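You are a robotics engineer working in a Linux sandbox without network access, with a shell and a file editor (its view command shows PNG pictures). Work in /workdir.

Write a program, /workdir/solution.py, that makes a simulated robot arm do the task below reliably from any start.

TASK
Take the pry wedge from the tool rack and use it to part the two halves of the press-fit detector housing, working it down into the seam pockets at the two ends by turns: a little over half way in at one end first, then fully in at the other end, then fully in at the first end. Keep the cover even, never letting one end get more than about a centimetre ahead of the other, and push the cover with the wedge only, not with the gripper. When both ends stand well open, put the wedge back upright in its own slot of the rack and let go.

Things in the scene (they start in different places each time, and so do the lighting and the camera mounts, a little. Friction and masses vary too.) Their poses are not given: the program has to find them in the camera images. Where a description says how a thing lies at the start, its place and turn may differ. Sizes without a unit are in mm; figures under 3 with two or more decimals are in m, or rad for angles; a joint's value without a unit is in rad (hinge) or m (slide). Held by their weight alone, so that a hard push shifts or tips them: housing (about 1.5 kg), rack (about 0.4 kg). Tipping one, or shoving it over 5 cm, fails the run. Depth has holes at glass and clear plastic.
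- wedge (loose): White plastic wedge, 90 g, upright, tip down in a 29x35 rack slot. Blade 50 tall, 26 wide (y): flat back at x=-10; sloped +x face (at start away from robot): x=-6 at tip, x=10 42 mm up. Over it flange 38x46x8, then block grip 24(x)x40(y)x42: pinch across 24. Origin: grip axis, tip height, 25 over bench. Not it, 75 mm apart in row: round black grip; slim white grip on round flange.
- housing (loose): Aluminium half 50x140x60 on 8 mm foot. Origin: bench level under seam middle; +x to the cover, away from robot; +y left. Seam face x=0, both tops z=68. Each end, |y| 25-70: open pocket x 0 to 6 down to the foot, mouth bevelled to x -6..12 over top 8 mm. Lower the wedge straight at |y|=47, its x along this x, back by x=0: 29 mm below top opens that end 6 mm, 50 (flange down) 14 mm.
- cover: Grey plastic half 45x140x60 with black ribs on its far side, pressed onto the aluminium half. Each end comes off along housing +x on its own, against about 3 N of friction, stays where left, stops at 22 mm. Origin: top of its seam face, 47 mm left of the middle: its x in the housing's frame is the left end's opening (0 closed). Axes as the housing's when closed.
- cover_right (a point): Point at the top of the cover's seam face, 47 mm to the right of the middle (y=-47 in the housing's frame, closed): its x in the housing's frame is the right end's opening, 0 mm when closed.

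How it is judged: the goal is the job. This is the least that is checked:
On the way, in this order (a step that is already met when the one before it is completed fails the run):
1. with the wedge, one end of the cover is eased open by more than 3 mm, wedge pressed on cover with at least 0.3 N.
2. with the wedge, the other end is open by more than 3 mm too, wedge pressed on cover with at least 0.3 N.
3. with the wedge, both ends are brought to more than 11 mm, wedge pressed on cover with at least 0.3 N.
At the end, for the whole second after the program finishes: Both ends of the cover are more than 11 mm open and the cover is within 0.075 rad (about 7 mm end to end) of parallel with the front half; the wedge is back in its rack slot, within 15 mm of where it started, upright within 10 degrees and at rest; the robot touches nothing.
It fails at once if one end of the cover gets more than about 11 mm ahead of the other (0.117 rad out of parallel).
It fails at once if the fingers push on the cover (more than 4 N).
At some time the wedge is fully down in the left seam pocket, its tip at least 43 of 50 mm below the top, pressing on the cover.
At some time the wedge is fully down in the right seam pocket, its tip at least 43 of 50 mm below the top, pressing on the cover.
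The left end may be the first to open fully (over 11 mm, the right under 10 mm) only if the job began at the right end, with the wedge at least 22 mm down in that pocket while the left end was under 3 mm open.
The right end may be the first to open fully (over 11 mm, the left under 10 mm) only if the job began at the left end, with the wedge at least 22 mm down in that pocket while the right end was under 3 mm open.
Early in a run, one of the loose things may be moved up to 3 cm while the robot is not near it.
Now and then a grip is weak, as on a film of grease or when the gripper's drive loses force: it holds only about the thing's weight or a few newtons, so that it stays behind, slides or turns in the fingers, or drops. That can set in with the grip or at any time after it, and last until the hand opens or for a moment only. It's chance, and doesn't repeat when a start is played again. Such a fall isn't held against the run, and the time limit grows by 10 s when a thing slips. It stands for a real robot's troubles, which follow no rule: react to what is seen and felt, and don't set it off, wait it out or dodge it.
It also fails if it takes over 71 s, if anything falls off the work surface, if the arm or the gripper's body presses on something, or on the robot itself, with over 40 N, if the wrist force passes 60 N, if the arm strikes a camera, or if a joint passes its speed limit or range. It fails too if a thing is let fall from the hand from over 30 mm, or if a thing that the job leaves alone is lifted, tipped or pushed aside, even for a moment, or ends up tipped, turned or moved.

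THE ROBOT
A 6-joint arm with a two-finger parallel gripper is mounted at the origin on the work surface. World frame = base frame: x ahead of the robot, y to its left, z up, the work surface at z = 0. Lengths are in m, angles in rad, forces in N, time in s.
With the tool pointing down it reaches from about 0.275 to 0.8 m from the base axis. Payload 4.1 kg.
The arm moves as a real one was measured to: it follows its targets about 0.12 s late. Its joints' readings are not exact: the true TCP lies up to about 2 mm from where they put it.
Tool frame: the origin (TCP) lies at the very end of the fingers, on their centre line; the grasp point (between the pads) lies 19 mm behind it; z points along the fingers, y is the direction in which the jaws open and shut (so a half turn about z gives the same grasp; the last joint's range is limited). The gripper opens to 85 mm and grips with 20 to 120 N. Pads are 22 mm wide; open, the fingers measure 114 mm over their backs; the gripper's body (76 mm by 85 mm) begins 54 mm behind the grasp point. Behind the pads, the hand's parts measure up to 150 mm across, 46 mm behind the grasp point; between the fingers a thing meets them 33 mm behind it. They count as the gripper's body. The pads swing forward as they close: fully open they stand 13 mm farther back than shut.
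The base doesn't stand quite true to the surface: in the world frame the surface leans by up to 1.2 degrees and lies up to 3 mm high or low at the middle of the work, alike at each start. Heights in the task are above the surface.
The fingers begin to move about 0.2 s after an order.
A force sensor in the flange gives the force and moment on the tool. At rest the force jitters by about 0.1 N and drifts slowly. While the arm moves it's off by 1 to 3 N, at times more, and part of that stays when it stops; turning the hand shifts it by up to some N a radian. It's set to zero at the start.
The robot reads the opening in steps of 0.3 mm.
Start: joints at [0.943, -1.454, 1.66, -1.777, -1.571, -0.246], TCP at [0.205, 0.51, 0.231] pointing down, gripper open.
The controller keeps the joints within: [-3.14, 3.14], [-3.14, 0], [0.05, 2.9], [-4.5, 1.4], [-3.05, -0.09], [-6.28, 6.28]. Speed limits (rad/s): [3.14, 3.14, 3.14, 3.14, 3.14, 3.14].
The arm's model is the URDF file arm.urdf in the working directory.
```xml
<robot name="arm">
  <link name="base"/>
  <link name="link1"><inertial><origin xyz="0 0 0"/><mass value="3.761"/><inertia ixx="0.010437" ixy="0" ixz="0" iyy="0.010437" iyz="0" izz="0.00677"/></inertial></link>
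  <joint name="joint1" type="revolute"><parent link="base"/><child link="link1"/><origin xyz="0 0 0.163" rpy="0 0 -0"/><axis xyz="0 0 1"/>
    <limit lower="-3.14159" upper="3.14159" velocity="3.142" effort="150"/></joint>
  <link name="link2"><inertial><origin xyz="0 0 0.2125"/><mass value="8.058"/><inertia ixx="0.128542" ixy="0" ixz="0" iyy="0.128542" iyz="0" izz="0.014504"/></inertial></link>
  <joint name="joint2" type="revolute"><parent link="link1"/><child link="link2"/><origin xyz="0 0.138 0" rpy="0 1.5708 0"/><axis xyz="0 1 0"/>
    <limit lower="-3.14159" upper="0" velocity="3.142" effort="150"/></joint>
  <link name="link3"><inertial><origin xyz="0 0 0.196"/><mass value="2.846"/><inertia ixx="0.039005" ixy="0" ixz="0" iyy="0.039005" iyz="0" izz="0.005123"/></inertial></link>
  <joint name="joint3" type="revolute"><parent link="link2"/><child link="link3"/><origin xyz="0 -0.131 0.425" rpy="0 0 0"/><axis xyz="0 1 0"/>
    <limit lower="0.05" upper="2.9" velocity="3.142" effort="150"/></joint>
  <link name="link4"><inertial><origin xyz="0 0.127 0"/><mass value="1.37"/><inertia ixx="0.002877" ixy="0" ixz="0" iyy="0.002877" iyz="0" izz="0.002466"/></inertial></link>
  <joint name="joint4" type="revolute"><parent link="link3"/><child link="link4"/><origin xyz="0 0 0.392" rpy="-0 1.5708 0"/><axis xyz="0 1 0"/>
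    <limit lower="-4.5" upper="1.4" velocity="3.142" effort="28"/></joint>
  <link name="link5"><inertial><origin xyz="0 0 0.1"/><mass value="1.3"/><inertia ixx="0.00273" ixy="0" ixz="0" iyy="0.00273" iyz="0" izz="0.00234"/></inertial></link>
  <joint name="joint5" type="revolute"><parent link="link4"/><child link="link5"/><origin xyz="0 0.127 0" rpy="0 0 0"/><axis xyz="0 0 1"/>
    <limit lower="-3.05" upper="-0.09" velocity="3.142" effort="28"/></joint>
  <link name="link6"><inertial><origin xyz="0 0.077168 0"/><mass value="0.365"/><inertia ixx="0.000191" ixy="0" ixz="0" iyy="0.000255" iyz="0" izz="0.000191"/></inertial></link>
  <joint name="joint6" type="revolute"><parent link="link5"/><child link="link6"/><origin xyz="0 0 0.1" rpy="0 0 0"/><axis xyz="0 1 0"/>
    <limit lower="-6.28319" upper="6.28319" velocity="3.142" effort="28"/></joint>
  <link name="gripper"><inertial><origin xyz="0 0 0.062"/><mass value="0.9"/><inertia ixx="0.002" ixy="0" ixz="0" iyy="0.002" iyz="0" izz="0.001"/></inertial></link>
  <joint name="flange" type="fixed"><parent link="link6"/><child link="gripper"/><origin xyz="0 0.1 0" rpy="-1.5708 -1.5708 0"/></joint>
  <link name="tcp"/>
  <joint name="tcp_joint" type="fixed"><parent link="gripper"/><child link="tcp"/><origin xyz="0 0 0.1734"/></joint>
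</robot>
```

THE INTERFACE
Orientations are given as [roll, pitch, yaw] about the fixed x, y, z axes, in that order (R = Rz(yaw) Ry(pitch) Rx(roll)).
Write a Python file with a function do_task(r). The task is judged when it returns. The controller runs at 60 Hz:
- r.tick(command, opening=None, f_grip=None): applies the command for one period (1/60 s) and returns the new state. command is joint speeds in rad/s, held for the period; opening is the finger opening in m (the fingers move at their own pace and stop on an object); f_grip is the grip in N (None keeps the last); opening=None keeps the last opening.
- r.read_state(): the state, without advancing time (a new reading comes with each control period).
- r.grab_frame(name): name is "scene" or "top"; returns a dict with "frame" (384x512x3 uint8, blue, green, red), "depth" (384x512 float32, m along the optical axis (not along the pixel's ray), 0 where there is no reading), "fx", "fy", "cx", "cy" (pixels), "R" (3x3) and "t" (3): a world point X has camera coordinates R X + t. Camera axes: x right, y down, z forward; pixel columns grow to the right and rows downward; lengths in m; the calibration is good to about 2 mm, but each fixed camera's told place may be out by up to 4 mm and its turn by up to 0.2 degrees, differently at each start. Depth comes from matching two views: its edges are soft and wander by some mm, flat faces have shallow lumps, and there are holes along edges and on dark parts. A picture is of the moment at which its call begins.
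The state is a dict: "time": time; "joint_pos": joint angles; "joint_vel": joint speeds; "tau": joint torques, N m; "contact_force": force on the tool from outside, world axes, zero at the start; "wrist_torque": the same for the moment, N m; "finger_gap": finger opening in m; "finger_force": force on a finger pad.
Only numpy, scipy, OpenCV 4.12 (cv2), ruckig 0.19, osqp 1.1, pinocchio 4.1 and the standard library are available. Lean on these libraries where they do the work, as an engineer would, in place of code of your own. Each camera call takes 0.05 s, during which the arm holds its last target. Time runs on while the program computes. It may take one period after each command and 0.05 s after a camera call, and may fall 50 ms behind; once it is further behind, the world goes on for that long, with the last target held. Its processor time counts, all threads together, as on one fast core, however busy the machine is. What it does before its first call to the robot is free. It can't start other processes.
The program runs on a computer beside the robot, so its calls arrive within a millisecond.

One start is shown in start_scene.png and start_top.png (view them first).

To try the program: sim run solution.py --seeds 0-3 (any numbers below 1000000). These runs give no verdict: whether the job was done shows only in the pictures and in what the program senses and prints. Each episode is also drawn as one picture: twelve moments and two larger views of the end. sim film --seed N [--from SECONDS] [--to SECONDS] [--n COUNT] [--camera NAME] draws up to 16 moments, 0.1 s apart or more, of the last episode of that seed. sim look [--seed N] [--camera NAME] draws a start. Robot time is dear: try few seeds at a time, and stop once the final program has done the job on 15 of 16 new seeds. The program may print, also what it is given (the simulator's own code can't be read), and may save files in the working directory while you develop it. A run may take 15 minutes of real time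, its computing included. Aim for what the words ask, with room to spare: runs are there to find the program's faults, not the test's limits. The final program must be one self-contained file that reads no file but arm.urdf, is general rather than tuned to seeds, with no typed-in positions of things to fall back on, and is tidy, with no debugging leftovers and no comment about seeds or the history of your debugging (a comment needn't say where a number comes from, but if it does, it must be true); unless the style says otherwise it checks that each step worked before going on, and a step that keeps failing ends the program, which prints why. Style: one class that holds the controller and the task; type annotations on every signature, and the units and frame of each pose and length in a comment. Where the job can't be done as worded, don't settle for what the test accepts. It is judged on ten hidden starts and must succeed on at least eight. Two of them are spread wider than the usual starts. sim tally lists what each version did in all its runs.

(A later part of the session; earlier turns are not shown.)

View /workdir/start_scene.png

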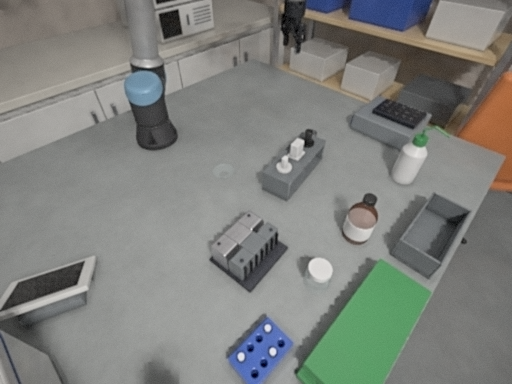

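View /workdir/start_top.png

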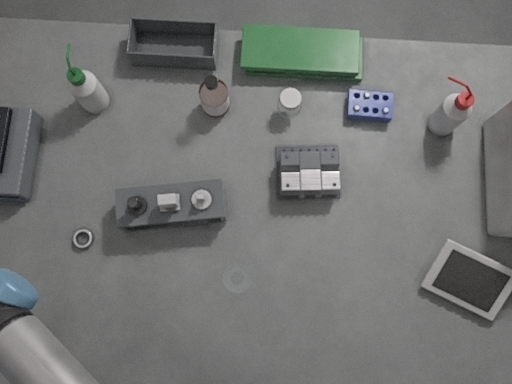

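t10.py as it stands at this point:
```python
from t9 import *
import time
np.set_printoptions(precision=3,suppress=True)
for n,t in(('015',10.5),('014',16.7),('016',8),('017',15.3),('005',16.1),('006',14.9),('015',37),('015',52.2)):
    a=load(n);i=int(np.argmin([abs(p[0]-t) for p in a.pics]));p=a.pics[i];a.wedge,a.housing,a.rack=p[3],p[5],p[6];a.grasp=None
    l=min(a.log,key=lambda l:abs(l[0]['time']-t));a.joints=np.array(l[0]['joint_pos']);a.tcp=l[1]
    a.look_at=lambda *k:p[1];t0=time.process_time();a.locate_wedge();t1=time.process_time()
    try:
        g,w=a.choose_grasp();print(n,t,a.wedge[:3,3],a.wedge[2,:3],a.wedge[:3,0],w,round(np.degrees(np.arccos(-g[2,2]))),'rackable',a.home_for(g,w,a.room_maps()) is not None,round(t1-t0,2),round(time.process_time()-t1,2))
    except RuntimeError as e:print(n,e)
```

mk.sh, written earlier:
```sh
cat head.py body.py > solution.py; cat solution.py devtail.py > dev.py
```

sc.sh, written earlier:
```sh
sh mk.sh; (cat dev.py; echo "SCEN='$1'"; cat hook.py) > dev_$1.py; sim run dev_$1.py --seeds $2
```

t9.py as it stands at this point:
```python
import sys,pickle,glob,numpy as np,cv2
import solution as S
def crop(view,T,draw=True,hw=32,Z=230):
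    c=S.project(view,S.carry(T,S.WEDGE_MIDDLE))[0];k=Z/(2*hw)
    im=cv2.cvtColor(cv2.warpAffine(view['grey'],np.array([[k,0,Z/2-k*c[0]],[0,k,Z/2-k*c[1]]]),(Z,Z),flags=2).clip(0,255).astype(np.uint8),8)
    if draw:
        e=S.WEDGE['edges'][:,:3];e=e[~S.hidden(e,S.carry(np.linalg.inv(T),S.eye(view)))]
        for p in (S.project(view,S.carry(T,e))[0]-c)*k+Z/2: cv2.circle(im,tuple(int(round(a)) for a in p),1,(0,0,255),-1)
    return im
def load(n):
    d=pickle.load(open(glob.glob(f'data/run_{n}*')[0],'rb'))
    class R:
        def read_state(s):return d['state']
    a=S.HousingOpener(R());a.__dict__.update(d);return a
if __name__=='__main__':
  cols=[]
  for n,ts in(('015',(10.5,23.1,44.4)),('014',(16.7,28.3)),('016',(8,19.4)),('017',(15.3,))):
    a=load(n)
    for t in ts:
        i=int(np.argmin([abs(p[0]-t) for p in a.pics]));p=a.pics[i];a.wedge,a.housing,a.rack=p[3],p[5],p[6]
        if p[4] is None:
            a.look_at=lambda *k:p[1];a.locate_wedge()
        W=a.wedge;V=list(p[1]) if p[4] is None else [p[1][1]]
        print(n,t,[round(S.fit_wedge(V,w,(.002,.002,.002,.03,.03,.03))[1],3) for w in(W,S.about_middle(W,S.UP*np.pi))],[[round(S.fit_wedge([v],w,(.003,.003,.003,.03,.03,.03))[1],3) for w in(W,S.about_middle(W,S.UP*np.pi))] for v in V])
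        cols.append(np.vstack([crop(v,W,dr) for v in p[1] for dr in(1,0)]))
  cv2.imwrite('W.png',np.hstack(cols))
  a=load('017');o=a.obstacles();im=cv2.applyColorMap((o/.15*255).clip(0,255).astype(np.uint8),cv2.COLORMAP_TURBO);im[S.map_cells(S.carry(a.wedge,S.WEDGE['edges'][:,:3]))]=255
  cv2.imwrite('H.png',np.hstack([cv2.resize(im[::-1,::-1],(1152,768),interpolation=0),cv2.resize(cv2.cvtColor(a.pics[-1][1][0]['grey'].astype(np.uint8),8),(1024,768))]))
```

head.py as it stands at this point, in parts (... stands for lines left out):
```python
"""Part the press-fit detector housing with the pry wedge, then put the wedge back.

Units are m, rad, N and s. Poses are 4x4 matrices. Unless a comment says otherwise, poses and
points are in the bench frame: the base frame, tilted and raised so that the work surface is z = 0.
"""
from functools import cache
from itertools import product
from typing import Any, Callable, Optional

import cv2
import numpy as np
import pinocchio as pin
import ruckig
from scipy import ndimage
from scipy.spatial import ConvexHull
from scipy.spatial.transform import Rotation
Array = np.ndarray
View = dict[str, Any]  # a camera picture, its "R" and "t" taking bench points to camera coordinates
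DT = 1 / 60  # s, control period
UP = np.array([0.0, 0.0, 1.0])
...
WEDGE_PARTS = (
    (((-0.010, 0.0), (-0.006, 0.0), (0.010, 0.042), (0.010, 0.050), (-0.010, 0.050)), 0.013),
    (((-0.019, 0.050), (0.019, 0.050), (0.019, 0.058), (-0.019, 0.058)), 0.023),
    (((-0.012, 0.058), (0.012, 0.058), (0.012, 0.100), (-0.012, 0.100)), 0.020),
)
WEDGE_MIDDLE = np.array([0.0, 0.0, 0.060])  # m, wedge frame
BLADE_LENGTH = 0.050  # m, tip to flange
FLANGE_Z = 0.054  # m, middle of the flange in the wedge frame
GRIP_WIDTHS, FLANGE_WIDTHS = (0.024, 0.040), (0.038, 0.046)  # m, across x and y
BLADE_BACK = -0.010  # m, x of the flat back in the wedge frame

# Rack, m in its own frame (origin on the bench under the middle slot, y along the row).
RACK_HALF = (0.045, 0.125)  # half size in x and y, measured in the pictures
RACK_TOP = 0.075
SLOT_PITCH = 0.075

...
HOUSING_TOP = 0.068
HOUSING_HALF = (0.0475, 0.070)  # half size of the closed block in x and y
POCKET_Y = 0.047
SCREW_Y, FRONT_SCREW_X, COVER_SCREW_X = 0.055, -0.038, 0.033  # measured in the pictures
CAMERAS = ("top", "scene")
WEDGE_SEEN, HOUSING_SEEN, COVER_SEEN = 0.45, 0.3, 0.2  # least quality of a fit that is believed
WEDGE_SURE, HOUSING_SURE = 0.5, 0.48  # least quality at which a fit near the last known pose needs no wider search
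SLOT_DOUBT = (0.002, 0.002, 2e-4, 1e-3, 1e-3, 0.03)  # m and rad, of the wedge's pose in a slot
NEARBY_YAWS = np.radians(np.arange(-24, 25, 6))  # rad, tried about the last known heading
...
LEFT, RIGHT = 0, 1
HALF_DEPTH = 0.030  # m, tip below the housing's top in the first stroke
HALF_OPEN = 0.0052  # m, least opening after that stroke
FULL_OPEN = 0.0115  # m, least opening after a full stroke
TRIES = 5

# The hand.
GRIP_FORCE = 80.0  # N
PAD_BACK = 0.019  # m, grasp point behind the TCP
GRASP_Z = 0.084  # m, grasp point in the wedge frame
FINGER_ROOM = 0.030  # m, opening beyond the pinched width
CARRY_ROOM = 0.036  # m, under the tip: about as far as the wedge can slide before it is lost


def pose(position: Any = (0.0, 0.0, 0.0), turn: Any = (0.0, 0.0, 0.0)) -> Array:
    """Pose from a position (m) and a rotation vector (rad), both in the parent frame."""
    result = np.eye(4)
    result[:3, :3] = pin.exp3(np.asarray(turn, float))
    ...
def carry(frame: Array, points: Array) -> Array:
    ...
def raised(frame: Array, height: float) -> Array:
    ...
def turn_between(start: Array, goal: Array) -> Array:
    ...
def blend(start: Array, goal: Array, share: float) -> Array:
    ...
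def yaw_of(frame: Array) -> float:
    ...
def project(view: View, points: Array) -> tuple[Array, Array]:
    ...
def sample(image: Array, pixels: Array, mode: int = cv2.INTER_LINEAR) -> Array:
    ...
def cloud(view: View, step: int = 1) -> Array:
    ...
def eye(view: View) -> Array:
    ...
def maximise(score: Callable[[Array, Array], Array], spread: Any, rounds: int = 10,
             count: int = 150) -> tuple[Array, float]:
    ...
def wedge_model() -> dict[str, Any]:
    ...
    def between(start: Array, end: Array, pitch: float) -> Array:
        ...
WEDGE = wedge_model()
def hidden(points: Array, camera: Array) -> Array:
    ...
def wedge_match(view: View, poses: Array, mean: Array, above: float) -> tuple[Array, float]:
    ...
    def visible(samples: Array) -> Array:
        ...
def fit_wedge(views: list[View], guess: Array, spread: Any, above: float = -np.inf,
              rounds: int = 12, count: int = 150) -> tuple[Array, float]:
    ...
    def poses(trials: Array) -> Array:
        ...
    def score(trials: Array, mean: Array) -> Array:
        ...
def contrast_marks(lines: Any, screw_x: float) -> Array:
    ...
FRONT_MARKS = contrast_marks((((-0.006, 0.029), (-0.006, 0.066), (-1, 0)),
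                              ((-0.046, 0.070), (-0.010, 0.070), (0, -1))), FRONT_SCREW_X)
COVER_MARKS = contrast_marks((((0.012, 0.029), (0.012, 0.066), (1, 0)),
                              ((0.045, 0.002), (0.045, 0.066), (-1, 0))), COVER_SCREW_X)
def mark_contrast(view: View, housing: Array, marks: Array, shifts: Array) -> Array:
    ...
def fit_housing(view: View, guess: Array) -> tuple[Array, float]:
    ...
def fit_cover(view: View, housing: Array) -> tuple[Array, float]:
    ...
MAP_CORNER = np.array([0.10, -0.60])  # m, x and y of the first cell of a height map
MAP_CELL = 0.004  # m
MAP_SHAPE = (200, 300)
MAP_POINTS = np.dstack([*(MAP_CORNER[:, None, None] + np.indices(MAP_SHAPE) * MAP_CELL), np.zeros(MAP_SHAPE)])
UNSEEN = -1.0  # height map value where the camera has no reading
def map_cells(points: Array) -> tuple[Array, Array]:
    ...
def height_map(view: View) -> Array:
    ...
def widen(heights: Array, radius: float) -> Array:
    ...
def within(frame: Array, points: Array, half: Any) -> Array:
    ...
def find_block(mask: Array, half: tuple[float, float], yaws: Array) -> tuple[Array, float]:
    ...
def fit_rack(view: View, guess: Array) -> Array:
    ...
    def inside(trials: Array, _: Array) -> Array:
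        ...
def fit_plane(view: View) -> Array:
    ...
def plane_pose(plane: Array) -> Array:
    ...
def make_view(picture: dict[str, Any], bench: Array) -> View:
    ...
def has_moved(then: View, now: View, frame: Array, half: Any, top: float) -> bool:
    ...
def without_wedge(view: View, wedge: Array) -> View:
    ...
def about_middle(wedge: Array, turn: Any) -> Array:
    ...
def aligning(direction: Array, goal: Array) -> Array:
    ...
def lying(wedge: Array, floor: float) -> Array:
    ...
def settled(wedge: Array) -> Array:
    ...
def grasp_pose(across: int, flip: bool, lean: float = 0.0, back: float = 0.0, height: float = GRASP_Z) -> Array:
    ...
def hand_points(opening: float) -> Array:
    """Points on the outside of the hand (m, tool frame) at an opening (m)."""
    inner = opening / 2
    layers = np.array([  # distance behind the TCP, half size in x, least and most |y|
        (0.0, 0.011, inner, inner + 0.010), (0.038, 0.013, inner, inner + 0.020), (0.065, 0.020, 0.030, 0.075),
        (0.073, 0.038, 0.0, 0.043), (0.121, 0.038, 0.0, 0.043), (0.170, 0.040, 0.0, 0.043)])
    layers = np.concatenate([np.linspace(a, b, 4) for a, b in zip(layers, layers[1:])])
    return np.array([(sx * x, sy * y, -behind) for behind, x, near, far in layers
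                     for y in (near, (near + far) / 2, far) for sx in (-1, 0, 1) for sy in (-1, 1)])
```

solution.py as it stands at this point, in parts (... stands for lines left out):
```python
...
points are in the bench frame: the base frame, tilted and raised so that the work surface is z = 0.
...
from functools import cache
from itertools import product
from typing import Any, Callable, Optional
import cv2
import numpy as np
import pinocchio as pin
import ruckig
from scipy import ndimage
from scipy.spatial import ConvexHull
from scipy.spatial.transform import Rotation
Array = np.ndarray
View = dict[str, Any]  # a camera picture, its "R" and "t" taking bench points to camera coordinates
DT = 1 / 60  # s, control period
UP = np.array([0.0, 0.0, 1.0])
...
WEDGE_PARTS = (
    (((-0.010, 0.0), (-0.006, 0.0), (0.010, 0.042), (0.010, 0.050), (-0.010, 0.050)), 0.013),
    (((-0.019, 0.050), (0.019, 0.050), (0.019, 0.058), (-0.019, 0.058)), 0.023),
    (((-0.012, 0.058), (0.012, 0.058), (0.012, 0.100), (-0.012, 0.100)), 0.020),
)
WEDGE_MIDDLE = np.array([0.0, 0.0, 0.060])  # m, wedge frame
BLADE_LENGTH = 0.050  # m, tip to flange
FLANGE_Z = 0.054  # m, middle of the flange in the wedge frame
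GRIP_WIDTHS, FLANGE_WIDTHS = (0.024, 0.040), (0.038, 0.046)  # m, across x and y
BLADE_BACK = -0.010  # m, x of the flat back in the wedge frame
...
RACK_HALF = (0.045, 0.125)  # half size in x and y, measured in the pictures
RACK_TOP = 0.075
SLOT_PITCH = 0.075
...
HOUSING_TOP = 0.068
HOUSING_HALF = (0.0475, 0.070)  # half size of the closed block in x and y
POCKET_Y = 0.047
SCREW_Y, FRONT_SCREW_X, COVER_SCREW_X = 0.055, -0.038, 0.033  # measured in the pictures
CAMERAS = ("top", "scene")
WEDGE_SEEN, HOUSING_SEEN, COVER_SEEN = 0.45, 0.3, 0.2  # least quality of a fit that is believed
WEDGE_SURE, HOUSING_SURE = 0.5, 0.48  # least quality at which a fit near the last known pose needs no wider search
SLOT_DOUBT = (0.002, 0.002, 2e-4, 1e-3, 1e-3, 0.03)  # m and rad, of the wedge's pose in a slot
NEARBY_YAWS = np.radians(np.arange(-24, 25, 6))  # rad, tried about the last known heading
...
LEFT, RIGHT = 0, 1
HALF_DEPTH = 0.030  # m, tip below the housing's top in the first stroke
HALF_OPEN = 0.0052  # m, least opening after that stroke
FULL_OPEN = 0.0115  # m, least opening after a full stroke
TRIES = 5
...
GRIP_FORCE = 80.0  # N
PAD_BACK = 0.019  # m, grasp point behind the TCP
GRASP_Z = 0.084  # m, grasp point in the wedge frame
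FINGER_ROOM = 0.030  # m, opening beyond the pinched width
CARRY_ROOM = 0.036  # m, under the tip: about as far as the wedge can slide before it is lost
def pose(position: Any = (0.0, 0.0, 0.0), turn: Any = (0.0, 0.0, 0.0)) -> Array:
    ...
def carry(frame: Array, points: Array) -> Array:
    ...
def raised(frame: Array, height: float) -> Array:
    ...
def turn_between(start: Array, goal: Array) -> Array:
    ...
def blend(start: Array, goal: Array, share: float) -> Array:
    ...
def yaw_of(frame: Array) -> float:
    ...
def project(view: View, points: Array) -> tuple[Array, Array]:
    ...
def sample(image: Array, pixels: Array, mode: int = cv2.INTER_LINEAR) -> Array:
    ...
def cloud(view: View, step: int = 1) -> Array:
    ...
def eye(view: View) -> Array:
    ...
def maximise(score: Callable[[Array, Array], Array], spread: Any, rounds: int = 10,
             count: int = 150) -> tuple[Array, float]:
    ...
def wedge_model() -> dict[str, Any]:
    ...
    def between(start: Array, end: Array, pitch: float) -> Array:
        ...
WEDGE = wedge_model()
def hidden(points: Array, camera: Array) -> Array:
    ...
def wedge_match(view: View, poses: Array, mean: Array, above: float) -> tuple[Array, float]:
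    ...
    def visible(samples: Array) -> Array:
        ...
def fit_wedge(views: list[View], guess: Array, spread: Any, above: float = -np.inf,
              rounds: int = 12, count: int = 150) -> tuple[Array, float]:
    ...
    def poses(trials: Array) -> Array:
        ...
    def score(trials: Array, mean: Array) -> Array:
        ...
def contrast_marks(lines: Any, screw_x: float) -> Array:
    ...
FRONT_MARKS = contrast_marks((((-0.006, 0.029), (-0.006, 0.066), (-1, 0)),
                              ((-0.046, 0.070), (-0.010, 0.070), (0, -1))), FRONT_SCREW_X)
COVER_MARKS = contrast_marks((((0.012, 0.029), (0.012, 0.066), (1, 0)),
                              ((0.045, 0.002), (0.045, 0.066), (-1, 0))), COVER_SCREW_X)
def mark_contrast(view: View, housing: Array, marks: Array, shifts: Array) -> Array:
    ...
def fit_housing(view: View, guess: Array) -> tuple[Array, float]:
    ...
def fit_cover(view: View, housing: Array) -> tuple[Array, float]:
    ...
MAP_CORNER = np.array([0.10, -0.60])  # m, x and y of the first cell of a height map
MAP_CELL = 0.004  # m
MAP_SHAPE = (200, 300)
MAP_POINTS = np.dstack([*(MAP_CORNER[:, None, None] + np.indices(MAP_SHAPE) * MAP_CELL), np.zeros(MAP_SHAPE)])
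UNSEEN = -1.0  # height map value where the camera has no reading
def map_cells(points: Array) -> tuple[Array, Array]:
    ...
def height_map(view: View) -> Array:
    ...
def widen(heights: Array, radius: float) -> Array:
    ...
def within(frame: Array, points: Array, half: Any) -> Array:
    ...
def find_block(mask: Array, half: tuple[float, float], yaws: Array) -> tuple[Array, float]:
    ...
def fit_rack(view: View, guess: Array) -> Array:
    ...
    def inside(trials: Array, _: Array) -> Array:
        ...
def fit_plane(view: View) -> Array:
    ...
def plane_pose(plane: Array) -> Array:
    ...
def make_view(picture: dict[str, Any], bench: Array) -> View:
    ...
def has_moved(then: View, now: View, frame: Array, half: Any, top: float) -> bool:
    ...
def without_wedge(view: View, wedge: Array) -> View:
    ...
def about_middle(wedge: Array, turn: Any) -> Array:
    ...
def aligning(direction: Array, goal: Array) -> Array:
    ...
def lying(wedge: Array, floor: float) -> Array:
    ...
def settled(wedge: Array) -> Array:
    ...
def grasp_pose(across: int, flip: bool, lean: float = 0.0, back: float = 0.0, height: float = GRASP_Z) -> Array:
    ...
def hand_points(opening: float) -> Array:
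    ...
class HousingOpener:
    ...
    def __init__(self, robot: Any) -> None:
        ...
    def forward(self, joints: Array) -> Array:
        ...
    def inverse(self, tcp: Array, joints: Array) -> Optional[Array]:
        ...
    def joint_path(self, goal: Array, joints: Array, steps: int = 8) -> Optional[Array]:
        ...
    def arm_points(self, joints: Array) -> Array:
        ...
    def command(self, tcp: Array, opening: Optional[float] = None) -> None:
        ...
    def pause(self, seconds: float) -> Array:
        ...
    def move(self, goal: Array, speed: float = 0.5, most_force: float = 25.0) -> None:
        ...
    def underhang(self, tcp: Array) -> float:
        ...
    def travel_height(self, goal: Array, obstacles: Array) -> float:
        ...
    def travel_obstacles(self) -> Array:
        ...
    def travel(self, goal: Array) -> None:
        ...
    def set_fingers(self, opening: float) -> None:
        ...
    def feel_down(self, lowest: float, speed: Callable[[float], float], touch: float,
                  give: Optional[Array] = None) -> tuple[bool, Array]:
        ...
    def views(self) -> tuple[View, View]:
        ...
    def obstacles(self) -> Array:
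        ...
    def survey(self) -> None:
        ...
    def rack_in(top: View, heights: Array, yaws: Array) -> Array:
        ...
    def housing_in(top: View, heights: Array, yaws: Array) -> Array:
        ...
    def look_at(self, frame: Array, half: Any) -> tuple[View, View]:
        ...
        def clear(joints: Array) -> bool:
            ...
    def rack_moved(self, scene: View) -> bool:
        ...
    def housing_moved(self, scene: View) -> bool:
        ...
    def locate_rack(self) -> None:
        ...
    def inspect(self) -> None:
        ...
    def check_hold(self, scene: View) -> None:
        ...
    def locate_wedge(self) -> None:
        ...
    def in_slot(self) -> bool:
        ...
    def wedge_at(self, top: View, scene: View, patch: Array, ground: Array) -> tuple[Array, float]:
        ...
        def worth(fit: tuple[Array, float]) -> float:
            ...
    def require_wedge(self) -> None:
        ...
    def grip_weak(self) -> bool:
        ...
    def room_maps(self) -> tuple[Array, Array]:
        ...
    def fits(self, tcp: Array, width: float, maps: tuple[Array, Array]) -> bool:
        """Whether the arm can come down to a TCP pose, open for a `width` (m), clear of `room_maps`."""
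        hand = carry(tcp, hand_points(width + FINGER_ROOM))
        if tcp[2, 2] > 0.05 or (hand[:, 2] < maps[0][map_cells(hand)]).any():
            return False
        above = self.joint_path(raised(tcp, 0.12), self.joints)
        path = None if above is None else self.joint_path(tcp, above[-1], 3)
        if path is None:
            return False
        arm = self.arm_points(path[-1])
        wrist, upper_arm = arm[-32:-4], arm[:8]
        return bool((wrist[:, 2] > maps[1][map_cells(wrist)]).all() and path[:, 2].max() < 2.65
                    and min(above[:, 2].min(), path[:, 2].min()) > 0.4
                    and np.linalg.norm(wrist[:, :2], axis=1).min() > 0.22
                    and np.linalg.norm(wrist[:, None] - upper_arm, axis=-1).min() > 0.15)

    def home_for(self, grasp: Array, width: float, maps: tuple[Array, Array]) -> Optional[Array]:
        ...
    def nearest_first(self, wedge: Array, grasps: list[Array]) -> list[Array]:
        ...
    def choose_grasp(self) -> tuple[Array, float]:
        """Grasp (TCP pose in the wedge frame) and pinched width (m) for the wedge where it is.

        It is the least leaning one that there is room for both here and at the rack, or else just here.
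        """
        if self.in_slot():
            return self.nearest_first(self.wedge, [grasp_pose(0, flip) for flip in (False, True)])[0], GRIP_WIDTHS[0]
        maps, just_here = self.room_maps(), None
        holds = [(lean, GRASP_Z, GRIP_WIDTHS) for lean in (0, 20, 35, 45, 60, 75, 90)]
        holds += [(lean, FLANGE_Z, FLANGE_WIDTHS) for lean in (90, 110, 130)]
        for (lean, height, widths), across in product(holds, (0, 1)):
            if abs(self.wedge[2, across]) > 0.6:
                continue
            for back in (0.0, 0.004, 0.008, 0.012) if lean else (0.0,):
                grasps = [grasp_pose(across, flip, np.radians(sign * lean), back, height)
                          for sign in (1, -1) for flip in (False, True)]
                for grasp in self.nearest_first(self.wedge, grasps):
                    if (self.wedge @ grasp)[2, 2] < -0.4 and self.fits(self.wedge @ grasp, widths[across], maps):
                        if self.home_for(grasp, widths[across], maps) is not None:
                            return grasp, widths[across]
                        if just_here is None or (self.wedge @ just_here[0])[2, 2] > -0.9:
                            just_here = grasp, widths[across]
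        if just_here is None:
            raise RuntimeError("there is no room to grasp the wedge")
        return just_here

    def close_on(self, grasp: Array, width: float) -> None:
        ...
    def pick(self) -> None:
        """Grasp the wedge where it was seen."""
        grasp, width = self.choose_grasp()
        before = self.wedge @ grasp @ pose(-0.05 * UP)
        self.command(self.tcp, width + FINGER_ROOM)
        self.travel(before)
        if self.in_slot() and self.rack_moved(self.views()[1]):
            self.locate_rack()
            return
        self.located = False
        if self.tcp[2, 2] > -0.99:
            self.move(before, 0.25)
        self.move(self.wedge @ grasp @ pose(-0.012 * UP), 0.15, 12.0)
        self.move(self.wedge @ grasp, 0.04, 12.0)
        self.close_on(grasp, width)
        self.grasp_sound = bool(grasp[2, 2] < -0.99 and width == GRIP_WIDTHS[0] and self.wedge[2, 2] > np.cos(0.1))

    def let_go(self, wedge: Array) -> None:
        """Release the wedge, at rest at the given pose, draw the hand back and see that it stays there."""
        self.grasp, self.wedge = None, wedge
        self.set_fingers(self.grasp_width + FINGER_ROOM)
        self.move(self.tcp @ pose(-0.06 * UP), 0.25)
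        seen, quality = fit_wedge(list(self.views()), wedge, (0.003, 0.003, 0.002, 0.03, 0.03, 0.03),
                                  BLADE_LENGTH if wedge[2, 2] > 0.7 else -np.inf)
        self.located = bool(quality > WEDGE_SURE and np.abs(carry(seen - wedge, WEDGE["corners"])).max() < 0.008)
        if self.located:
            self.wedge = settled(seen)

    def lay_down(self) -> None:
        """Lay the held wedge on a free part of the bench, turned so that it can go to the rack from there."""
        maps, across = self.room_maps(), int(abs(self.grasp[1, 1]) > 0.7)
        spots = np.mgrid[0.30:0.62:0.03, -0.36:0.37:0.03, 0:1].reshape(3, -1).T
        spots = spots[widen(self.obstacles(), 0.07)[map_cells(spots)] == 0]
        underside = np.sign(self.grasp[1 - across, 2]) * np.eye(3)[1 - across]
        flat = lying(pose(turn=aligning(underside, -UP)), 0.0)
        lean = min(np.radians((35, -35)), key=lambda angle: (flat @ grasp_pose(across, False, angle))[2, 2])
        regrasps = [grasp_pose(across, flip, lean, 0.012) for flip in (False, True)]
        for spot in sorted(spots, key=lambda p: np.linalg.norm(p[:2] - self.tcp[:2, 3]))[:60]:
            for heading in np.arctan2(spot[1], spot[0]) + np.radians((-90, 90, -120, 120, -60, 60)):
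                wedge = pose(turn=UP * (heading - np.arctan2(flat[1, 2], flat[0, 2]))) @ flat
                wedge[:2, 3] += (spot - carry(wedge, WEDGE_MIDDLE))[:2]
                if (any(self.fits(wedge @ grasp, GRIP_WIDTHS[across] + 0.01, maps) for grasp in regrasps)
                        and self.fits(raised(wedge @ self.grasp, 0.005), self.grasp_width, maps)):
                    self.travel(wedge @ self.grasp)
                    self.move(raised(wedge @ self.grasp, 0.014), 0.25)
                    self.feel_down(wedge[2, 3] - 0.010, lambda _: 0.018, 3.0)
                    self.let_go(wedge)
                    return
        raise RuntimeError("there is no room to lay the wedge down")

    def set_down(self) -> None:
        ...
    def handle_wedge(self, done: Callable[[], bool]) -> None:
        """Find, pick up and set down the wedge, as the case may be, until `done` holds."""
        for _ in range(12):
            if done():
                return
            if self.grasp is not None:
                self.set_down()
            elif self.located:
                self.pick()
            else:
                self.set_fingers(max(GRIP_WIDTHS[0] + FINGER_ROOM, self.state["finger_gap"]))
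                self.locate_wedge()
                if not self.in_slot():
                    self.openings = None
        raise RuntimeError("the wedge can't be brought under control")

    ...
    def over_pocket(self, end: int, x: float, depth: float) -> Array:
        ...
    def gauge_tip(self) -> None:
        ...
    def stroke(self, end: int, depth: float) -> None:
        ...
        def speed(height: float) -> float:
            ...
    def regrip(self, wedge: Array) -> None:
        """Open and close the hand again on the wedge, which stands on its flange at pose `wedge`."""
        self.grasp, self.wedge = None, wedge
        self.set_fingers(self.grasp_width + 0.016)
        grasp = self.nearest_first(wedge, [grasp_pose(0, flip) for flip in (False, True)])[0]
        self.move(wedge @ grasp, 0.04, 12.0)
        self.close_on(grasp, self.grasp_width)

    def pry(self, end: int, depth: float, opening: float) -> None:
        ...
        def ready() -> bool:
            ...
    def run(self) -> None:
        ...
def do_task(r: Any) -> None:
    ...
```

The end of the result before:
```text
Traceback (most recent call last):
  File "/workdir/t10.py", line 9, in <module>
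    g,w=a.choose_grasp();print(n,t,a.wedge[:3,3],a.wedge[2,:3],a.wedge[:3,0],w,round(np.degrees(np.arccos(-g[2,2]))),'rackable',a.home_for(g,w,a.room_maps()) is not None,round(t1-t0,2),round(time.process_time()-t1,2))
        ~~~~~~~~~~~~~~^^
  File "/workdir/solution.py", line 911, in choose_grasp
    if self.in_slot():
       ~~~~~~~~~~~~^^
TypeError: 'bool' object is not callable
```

```bash
cd /workdir; sed -i "s/a=S.HousingOpener(R());a.__dict__.update(d)/a=S.HousingOpener(R());d.pop('in_slot',0);a.__dict__.update(d)/" t9.py; OMP_NUM_THREADS=1 python3 t10.py; wc solution.py
```

```text
015 there is no room to grasp the wedge
014 there is no room to grasp the wedge
016 there is no room to grasp the wedge
017 there is no room to grasp the wedge
005 there is no room to grasp the wedge
006 there is no room to grasp the wedge
015 37 [0.672 0.035 0.025] [-0. -0.  1.] [ 0.947  0.323 -0.   ] 0.024 0 rackable True 0.62 0.01
015 52.2 [0.669 0.032 0.025] [-0.  0.  1.] [ 0.942  0.335 -0.   ] 0.024 0 rackable True 0.35 0.01
 1145  7346 60144 solution.py
```

```bash
cd /workdir; sed -i 's/wrist, upper_arm = arm\[-32:-4\], arm\[:8\]/wrist, upper_arm = arm[21:-4], arm[:8]/' body.py; sh mk.sh;  OMP_NUM_THREADS=1 python3 t10.py; grep -n "def " solution.py | awk '{print $3,$2}' | cut -d'(' -f1 | sort | uniq -d; wc head.py body.py
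```

```text
015 10.5 [ 0.428 -0.1    0.027] [-0.    -0.997 -0.071] [ 0.562 -0.827 -0.   ] 0.024 60 rackable True 0.67 0.03
014 16.7 [ 0.577 -0.24   0.027] [ 0.    -0.997 -0.071] [-0.681 -0.733  0.   ] 0.024 75 rackable False 0.4 0.05
016 8 [0.636 0.422 0.027] [ 0.     0.997 -0.071] [ 0.998 -0.063  0.   ] 0.024 60 rackable True 0.37 0.03
017 15.3 [ 0.672 -0.34   0.028] [-0.986 -0.    -0.164] [-0.14   0.086 -0.986] 0.046 110 rackable False 0.34 0.03
005 16.1 [0.43  0.24  0.028] [-0.986  0.    -0.164] [-0.161 -0.033 -0.986] 0.046 90 rackable False 0.34 0.03
006 14.9 [0.532 0.292 0.036] [ 0.021 -0.284  0.959] [ 1.    -0.01   0.021] 0.024 0 rackable True 0.35 0.02
015 37 [0.672 0.035 0.025] [-0. -0.  1.] [ 0.947  0.323 -0.   ] 0.024 0 rackable True 0.59 0.01
015 52.2 [0.669 0.032 0.025] [-0.  0.  1.] [ 0.942  0.335 -0.   ] 0.024 0 rackable True 0.35 0.01
  464  3095 22268 head.py
  681  4251 37875 body.py
 1145  7346 60143 total
```

```bash
cd /workdir; sed -i 's/width == GRIP_WIDTHS\[0\] and self.wedge\[2, 2\] > np.cos(0.1))/width == GRIP_WIDTHS[0] and self.wedge[2, 2] > 0.9)/' body.py; sed -i 's/else .026/else .0245/; s/else .07)/else .025)/' hook.py; sh sc.sh transit 14; sh sc.sh slide 16; sh sc.sh late 17; sh sc.sh overrack 18
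```

```text
seed 14: ran (70.09 s, 1.04 s of it while the program computed)
  peaks (forces smoothed over 0.04 s; joint_speed as a share of its limit): {'wrist_N': 27.41, 'joint_speed': 0.58}
  printed:
       grasp 0.0 0.024 0
    6.0 s: ends open by 0.0 mm (left) and -0.5 mm (right)
       HOOK drop 6.7
    7.4 s: ease the left end: the grip has lost its force
       wedge 9.2 [ 474. -121.   28.] up [ 0.99 -0.   -0.16] inslot False [-237.8  -78.3    3.3]
       grasp 9.2 0.04 75
       feel 18.3 True [ 81.1 291.7  27.5]
       let go 19.6 True False [-0.   5.4  0. ] from home [-123.3   35.     3.3]
       grasp 19.6 0.04 35
       feel 30.2 True [207.7 282.8  23.9]
       let go 31.6 True True [-3.7  2.1  0. ] from home [-4.6  3.3  0. ]
       grasp 31.6 0.024 0
    37.6 s: ends open by 0.3 mm (left) and -0.3 mm (right)
       feel 40.6 True [-12.1  47.1  68.2]
       feel 44.0 False [10.3 47.  38. ]
    45.6 s: ends open by 6.7 mm (left) and -0.6 mm (right)
       feel 52.1 True [ 10.3 -47.2  18.2]
    54.1 s: ends open by 6.5 mm (left) and 13.6 mm (right)
       feel 60.6 True [12.3 46.8 18. ]
    62.4 s: ends open by 13.5 mm (left) and 14.1 mm (right)
       feel 67.2 True [200.7 288.3  25. ]
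       let go 68.5 True True [ 1.3 -0.5  0. ] from home [ 1.4 -0.9  0. ]
    68.5 s: both ends are open and the wedge is back in its slot.
       low grip [(7.0, 0), (7.2, 0)]
       data/run_018_6457.pkl
seed 14 drawn, picture: /workdir/pics/film_29_14.png
1 run
seed 16: ran (37.09 s, 0.59 s of it while the program computed)
  peaks (forces smoothed over 0.04 s; joint_speed as a share of its limit): {'wrist_N': 18.66, 'joint_speed': 0.52}
  printed:
       grasp 0.0 0.024 0
    3.8 s: ends open by -0.0 mm (left) and 0.0 mm (right)
       feel 8.9 True [-12.   47.   68.1]
       feel 12.1 False [10.9 47.  38. ]
       HOOK drop 13.1
    13.9 s: ends open by 6.4 mm (left) and -0.4 mm (right)
       feel 19.9 True [ 10.6 -47.2  20.7]
    21.5 s: ends open by 6.5 mm (left) and 14.7 mm (right)
       feel 27.2 True [11.1 46.9 20.7]
    29.1 s: ends open by 13.4 mm (left) and 13.7 mm (right)
       feel 34.3 True [-145.   389.9   27.6]
       let go 35.6 True True [-0.4  0.5  0. ] from home [-0.7  0.4  0. ]
    35.6 s: both ends are open and the wedge is back in its slot.
       data/run_019_5119.pkl
seed 16 drawn, picture: /workdir/pics/film_30_16.png
1 run
seed 17: ran (34.35 s, 1.02 s of it while the program computed)
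  peaks (forces smoothed over 0.04 s; joint_speed as a share of its limit): {'wrist_N': 16.43, 'joint_speed': 0.55}
  printed:
       grasp 0.0 0.024 0
    4.5 s: ends open by 0.0 mm (left) and 0.0 mm (right)
       feel 9.4 True [-11.9  47.   67.8]
       feel 12.7 False [10.4 47.  38. ]
    14.3 s: ends open by 6.4 mm (left) and 0.2 mm (right)
       feel 20.5 True [ 11.  -47.1  18. ]
    22.2 s: ends open by 6.1 mm (left) and 13.3 mm (right)
       feel 28.5 True [10.5 47.  18.1]
       HOOK drop 29.8
    30.2 s: ends open by 12.3 mm (left) and 13.2 mm (right)
    30.9 s: put the wedge back: the wedge has left the hand
       wedge 32.5 [470. 169.  28.] up [-0.99  0.   -0.16] inslot False [-116.9  396.6    3.3]
    32.5 s: put the wedge back: there is no room to grasp the wedge
    32.5 s: put the wedge back: there is no room to grasp the wedge
    32.5 s: put the wedge back: there is no room to grasp the wedge
    32.5 s: put the wedge back: there is no room to grasp the wedge
    Giving up: could not put the wedge back.
       low grip [(30.0, 0), (30.2, 0)]
       data/run_020_6091.pkl
seed 17 drawn, picture: /workdir/pics/film_31_17.png
1 run
seed 18: ran (58.68 s, 0.91 s of it while the program computed)
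  peaks (forces smoothed over 0.04 s; joint_speed as a share of its limit): {'wrist_N': 15.63, 'joint_speed': 0.63}
  printed:
       grasp 0.0 0.024 0
    3.8 s: ends open by 0.0 mm (left) and 0.0 mm (right)
       HOOK drop 5.1
    6.7 s: ease the left end: the wedge has left the hand
       wedge 7.6 [642. 221.  28.] up [ 0.99 -0.   -0.16] inslot False [ -47.3 -142.9    3.3]
       grasp 7.6 0.04 60
       feel 18.2 True [-58.2 550.2  26. ]
       let go 19.6 True True [-1.   2.9  0. ] from home [0.6 3.  0. ]
       grasp 19.6 0.024 0
    23.7 s: ends open by -0.1 mm (left) and -0.4 mm (right)
       feel 29.1 True [-12.  47.  69.]
       feel 32.5 False [ 9.7 47.  38. ]
    34.1 s: ends open by 6.2 mm (left) and 0.2 mm (right)
       feel 40.7 True [  8.2 -47.2  18.4]
    42.6 s: ends open by 6.2 mm (left) and 14.3 mm (right)
       feel 48.6 True [ 8.9 47.  18.1]
    50.4 s: ends open by 13.0 mm (left) and 14.6 mm (right)
       feel 55.8 True [-76.8 547.4  24.1]
       let go 57.1 True True [-1.1  3.3  0. ] from home [0.2 3.4 0. ]
    57.1 s: both ends are open and the wedge is back in its slot.
       low grip [(5.4, 0), (5.6, 0), (5.8, 0)]
       data/run_021_6494.pkl
seed 18 drawn, picture: /workdir/pics/film_32_18.png
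1 run
```

```bash
cd /workdir; cat > t11.py <<'E'
from t9 import *
a=load(sys.argv[1]);o=a.obstacles();im=cv2.applyColorMap((o/.15*255).clip(0,255).astype(np.uint8),cv2.COLORMAP_TURBO);im[S.map_cells(S.carry(a.wedge,S.WEDGE['edges'][:,:3]))]=255
cv2.imwrite('H.png',np.hstack([cv2.resize(im[::-1,::-1],(900,600),interpolation=0),cv2.resize(cv2.cvtColor(a.pics[-1][1][0]['grey'].astype(np.uint8),8),(800,600))]))
E
python3 t11.py 020
```

View /workdir/H.png

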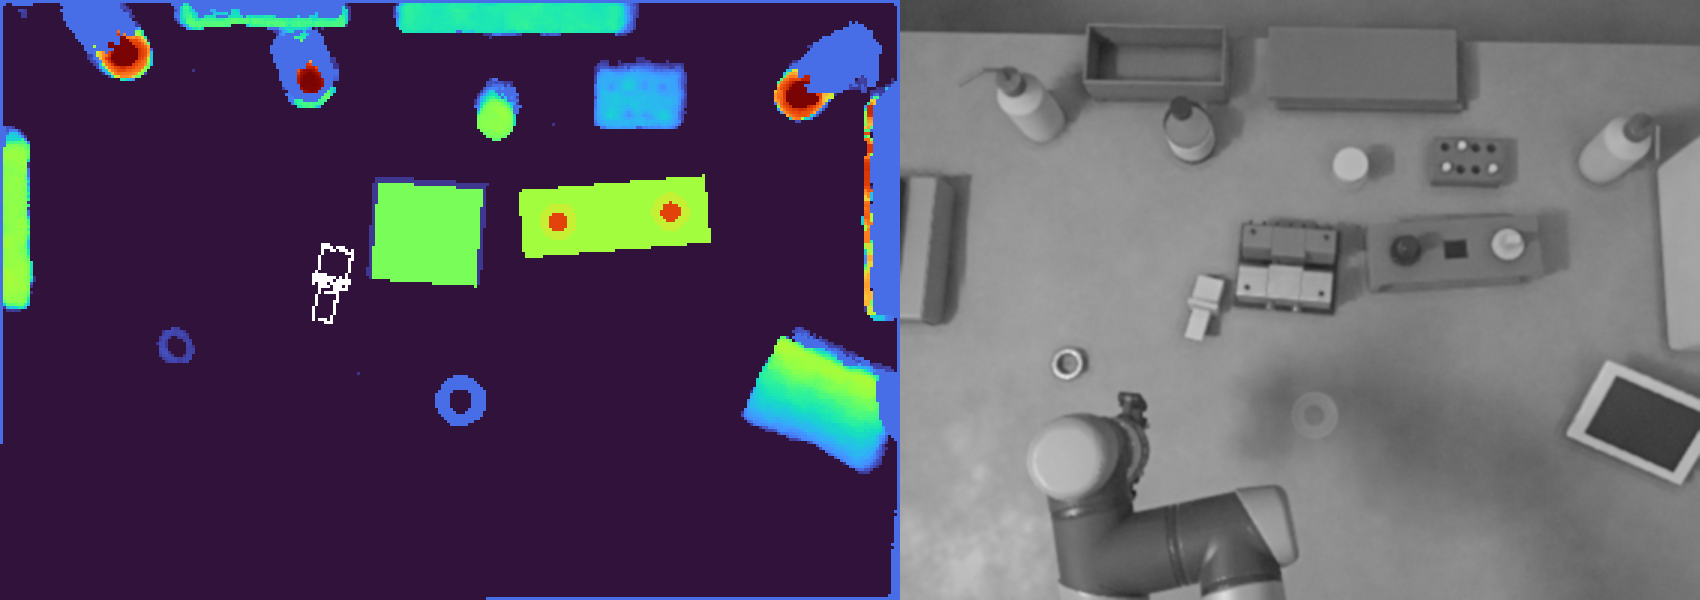

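```bash
cd /workdir; python3 - <<'E'
s=open('head.py').read()
s=s.replace("FINGER_ROOM = 0.030  # m, opening beyond the pinched width","FINGER_ROOM = 0.016  # m, opening beyond the pinched width\nRACK_OPENING = 0.054  # m, for taking the wedge from its slot")
s=s.replace('''FLANGE_Z = 0.054  # m, middle of the flange in the wedge frame
GRIP_WIDTHS, FLANGE_WIDTHS = (0.024, 0.040), (0.038, 0.046)  # m, across x and y
''','''GRIP_WIDTHS = (0.024, 0.040)  # m, across x and y
''')
s=s.replace("CARRY_ROOM =",'''# Ways to pinch the wedge, best first: the hand's lean from the wedge's axis (degrees), z of the grasp
# point (m, wedge frame), the axis pinched across (0: x, 1: y) and the width there (m).
HOLDS = ([(lean, GRASP_Z, across, GRIP_WIDTHS[across]) for lean in (0, 20, 35, 45, 60, 75, 90) for across in (0, 1)]
         + [(lean, *part) for part in ((0.054, 0, 0.038), (0.054, 1, 0.046), (0.032, 1, 0.026))
            for lean in (90, 110, 130)])
CARRY_ROOM =''')
s=s.replace("from itertools import product\n","")
s=s.replace("(0.0, 0.011, inner, inner + 0.010), (0.038, 0.013, inner, inner + 0.020)","(0.0, 0.011, inner, inner + 0.012), (0.038, 0.013, inner, inner + 0.018)")
open('head.py','w').write(s)
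s=open('body.py').read()
old=s[s.index("        holds = [(lean, GRASP_Z"):s.index("            if abs(self.wedge[2, across])")]
s=s.replace(old,"        for lean, height, across, width in HOLDS:\n").replace("widths[across]","width")
s=s.replace("        self.command(self.tcp, width + FINGER_ROOM)\n","        self.command(self.tcp, RACK_OPENING if self.in_slot() else width + FINGER_ROOM)\n")
s=s.replace("max(GRIP_WIDTHS[0] + FINGER_ROOM, self.state","max(RACK_OPENING, self.state")
s=s.replace("self.set_fingers(self.grasp_width + 0.016)","self.set_fingers(self.grasp_width + FINGER_ROOM)")
s=s.replace("GRIP_WIDTHS[across] + 0.01, maps)","GRIP_WIDTHS[across] + 0.02, maps)")
open('body.py','w').write(s)
E
sh mk.sh; cat > t12.py <<'E'
from t9 import *
import time,collections
rng=np.random.default_rng(1)
for n in('020','021','018','019'):
    a=load(n);a.grasp=None;a.located=True;o=a.obstacles();C=collections.Counter();T=[]
    l=min(a.log,key=lambda l:abs(l[0]['time']-14));a.joints=np.array(a.log[0][0]['joint_pos']);a.joints[0]=-.2;a.tcp=a.forward(a.joints);j0,t0=a.joints,a.tcp
    if n=='020':
        g,w=a.choose_grasp();print(w,np.degrees(np.arccos(-g[2,2])))
    while sum(C.values())<50:
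        W=S.lying(S.pose(turn=S.Rotation.random(random_state=rng).as_rotvec()),0)
        W[:2,3]+=(S.carry(a.housing,np.array([rng.uniform(-.22,.08),rng.uniform(-.22,.22),0]))-S.carry(W,S.WEDGE_MIDDLE))[:2]
        if o[S.map_cells(S.carry(W,S.WEDGE['edges'][:,:3]))].max()>0.03:continue
        a.wedge=W;a.grasp=None;a.joints,a.tcp=j0,t0;t=time.process_time()
        try:
            g,w=a.choose_grasp()
            if a.home_for(g,w,a.room_maps()) is not None:C['direct']+=1
            else:
                a.joints=a.joint_path(W@g,a.joint_path(S.raised(W@g,.12),a.joints)[-1])[-1];a.tcp=W@g;a.grasp=g;a.grasp_width=w;got=[]
                a.travel=a.move=a.feel_down=lambda *k:None;a.let_go=got.append
                try:
                    a.lay_down();a.wedge=got[0];a.joints=a.joint_path(S.raised(got[0]@g,.06),a.joints)[-1];a.tcp=a.forward(a.joints);a.grasp=None
                    g2,w2=a.choose_grasp();C['relay ok' if a.home_for(g2,w2,a.room_maps()) is not None else 'relay twice']+=1
                except RuntimeError as e:C[str(e)]+=1
        except RuntimeError as e:C['none']+=1
        T.append(time.process_time()-t)
    print(n,dict(C),round(max(T),2))
E
OMP_NUM_THREADS=1 python3 t12.py
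```

```text
0.046 110.0
020 {'relay ok': 26, 'direct': 17, 'none': 7} 0.14
021 {'relay ok': 21, 'direct': 24, 'none': 5} 0.13
018 {'none': 2, 'relay ok': 27, 'direct': 21} 0.13
019 {'direct': 25, 'relay ok': 23, 'none': 2} 0.13
```

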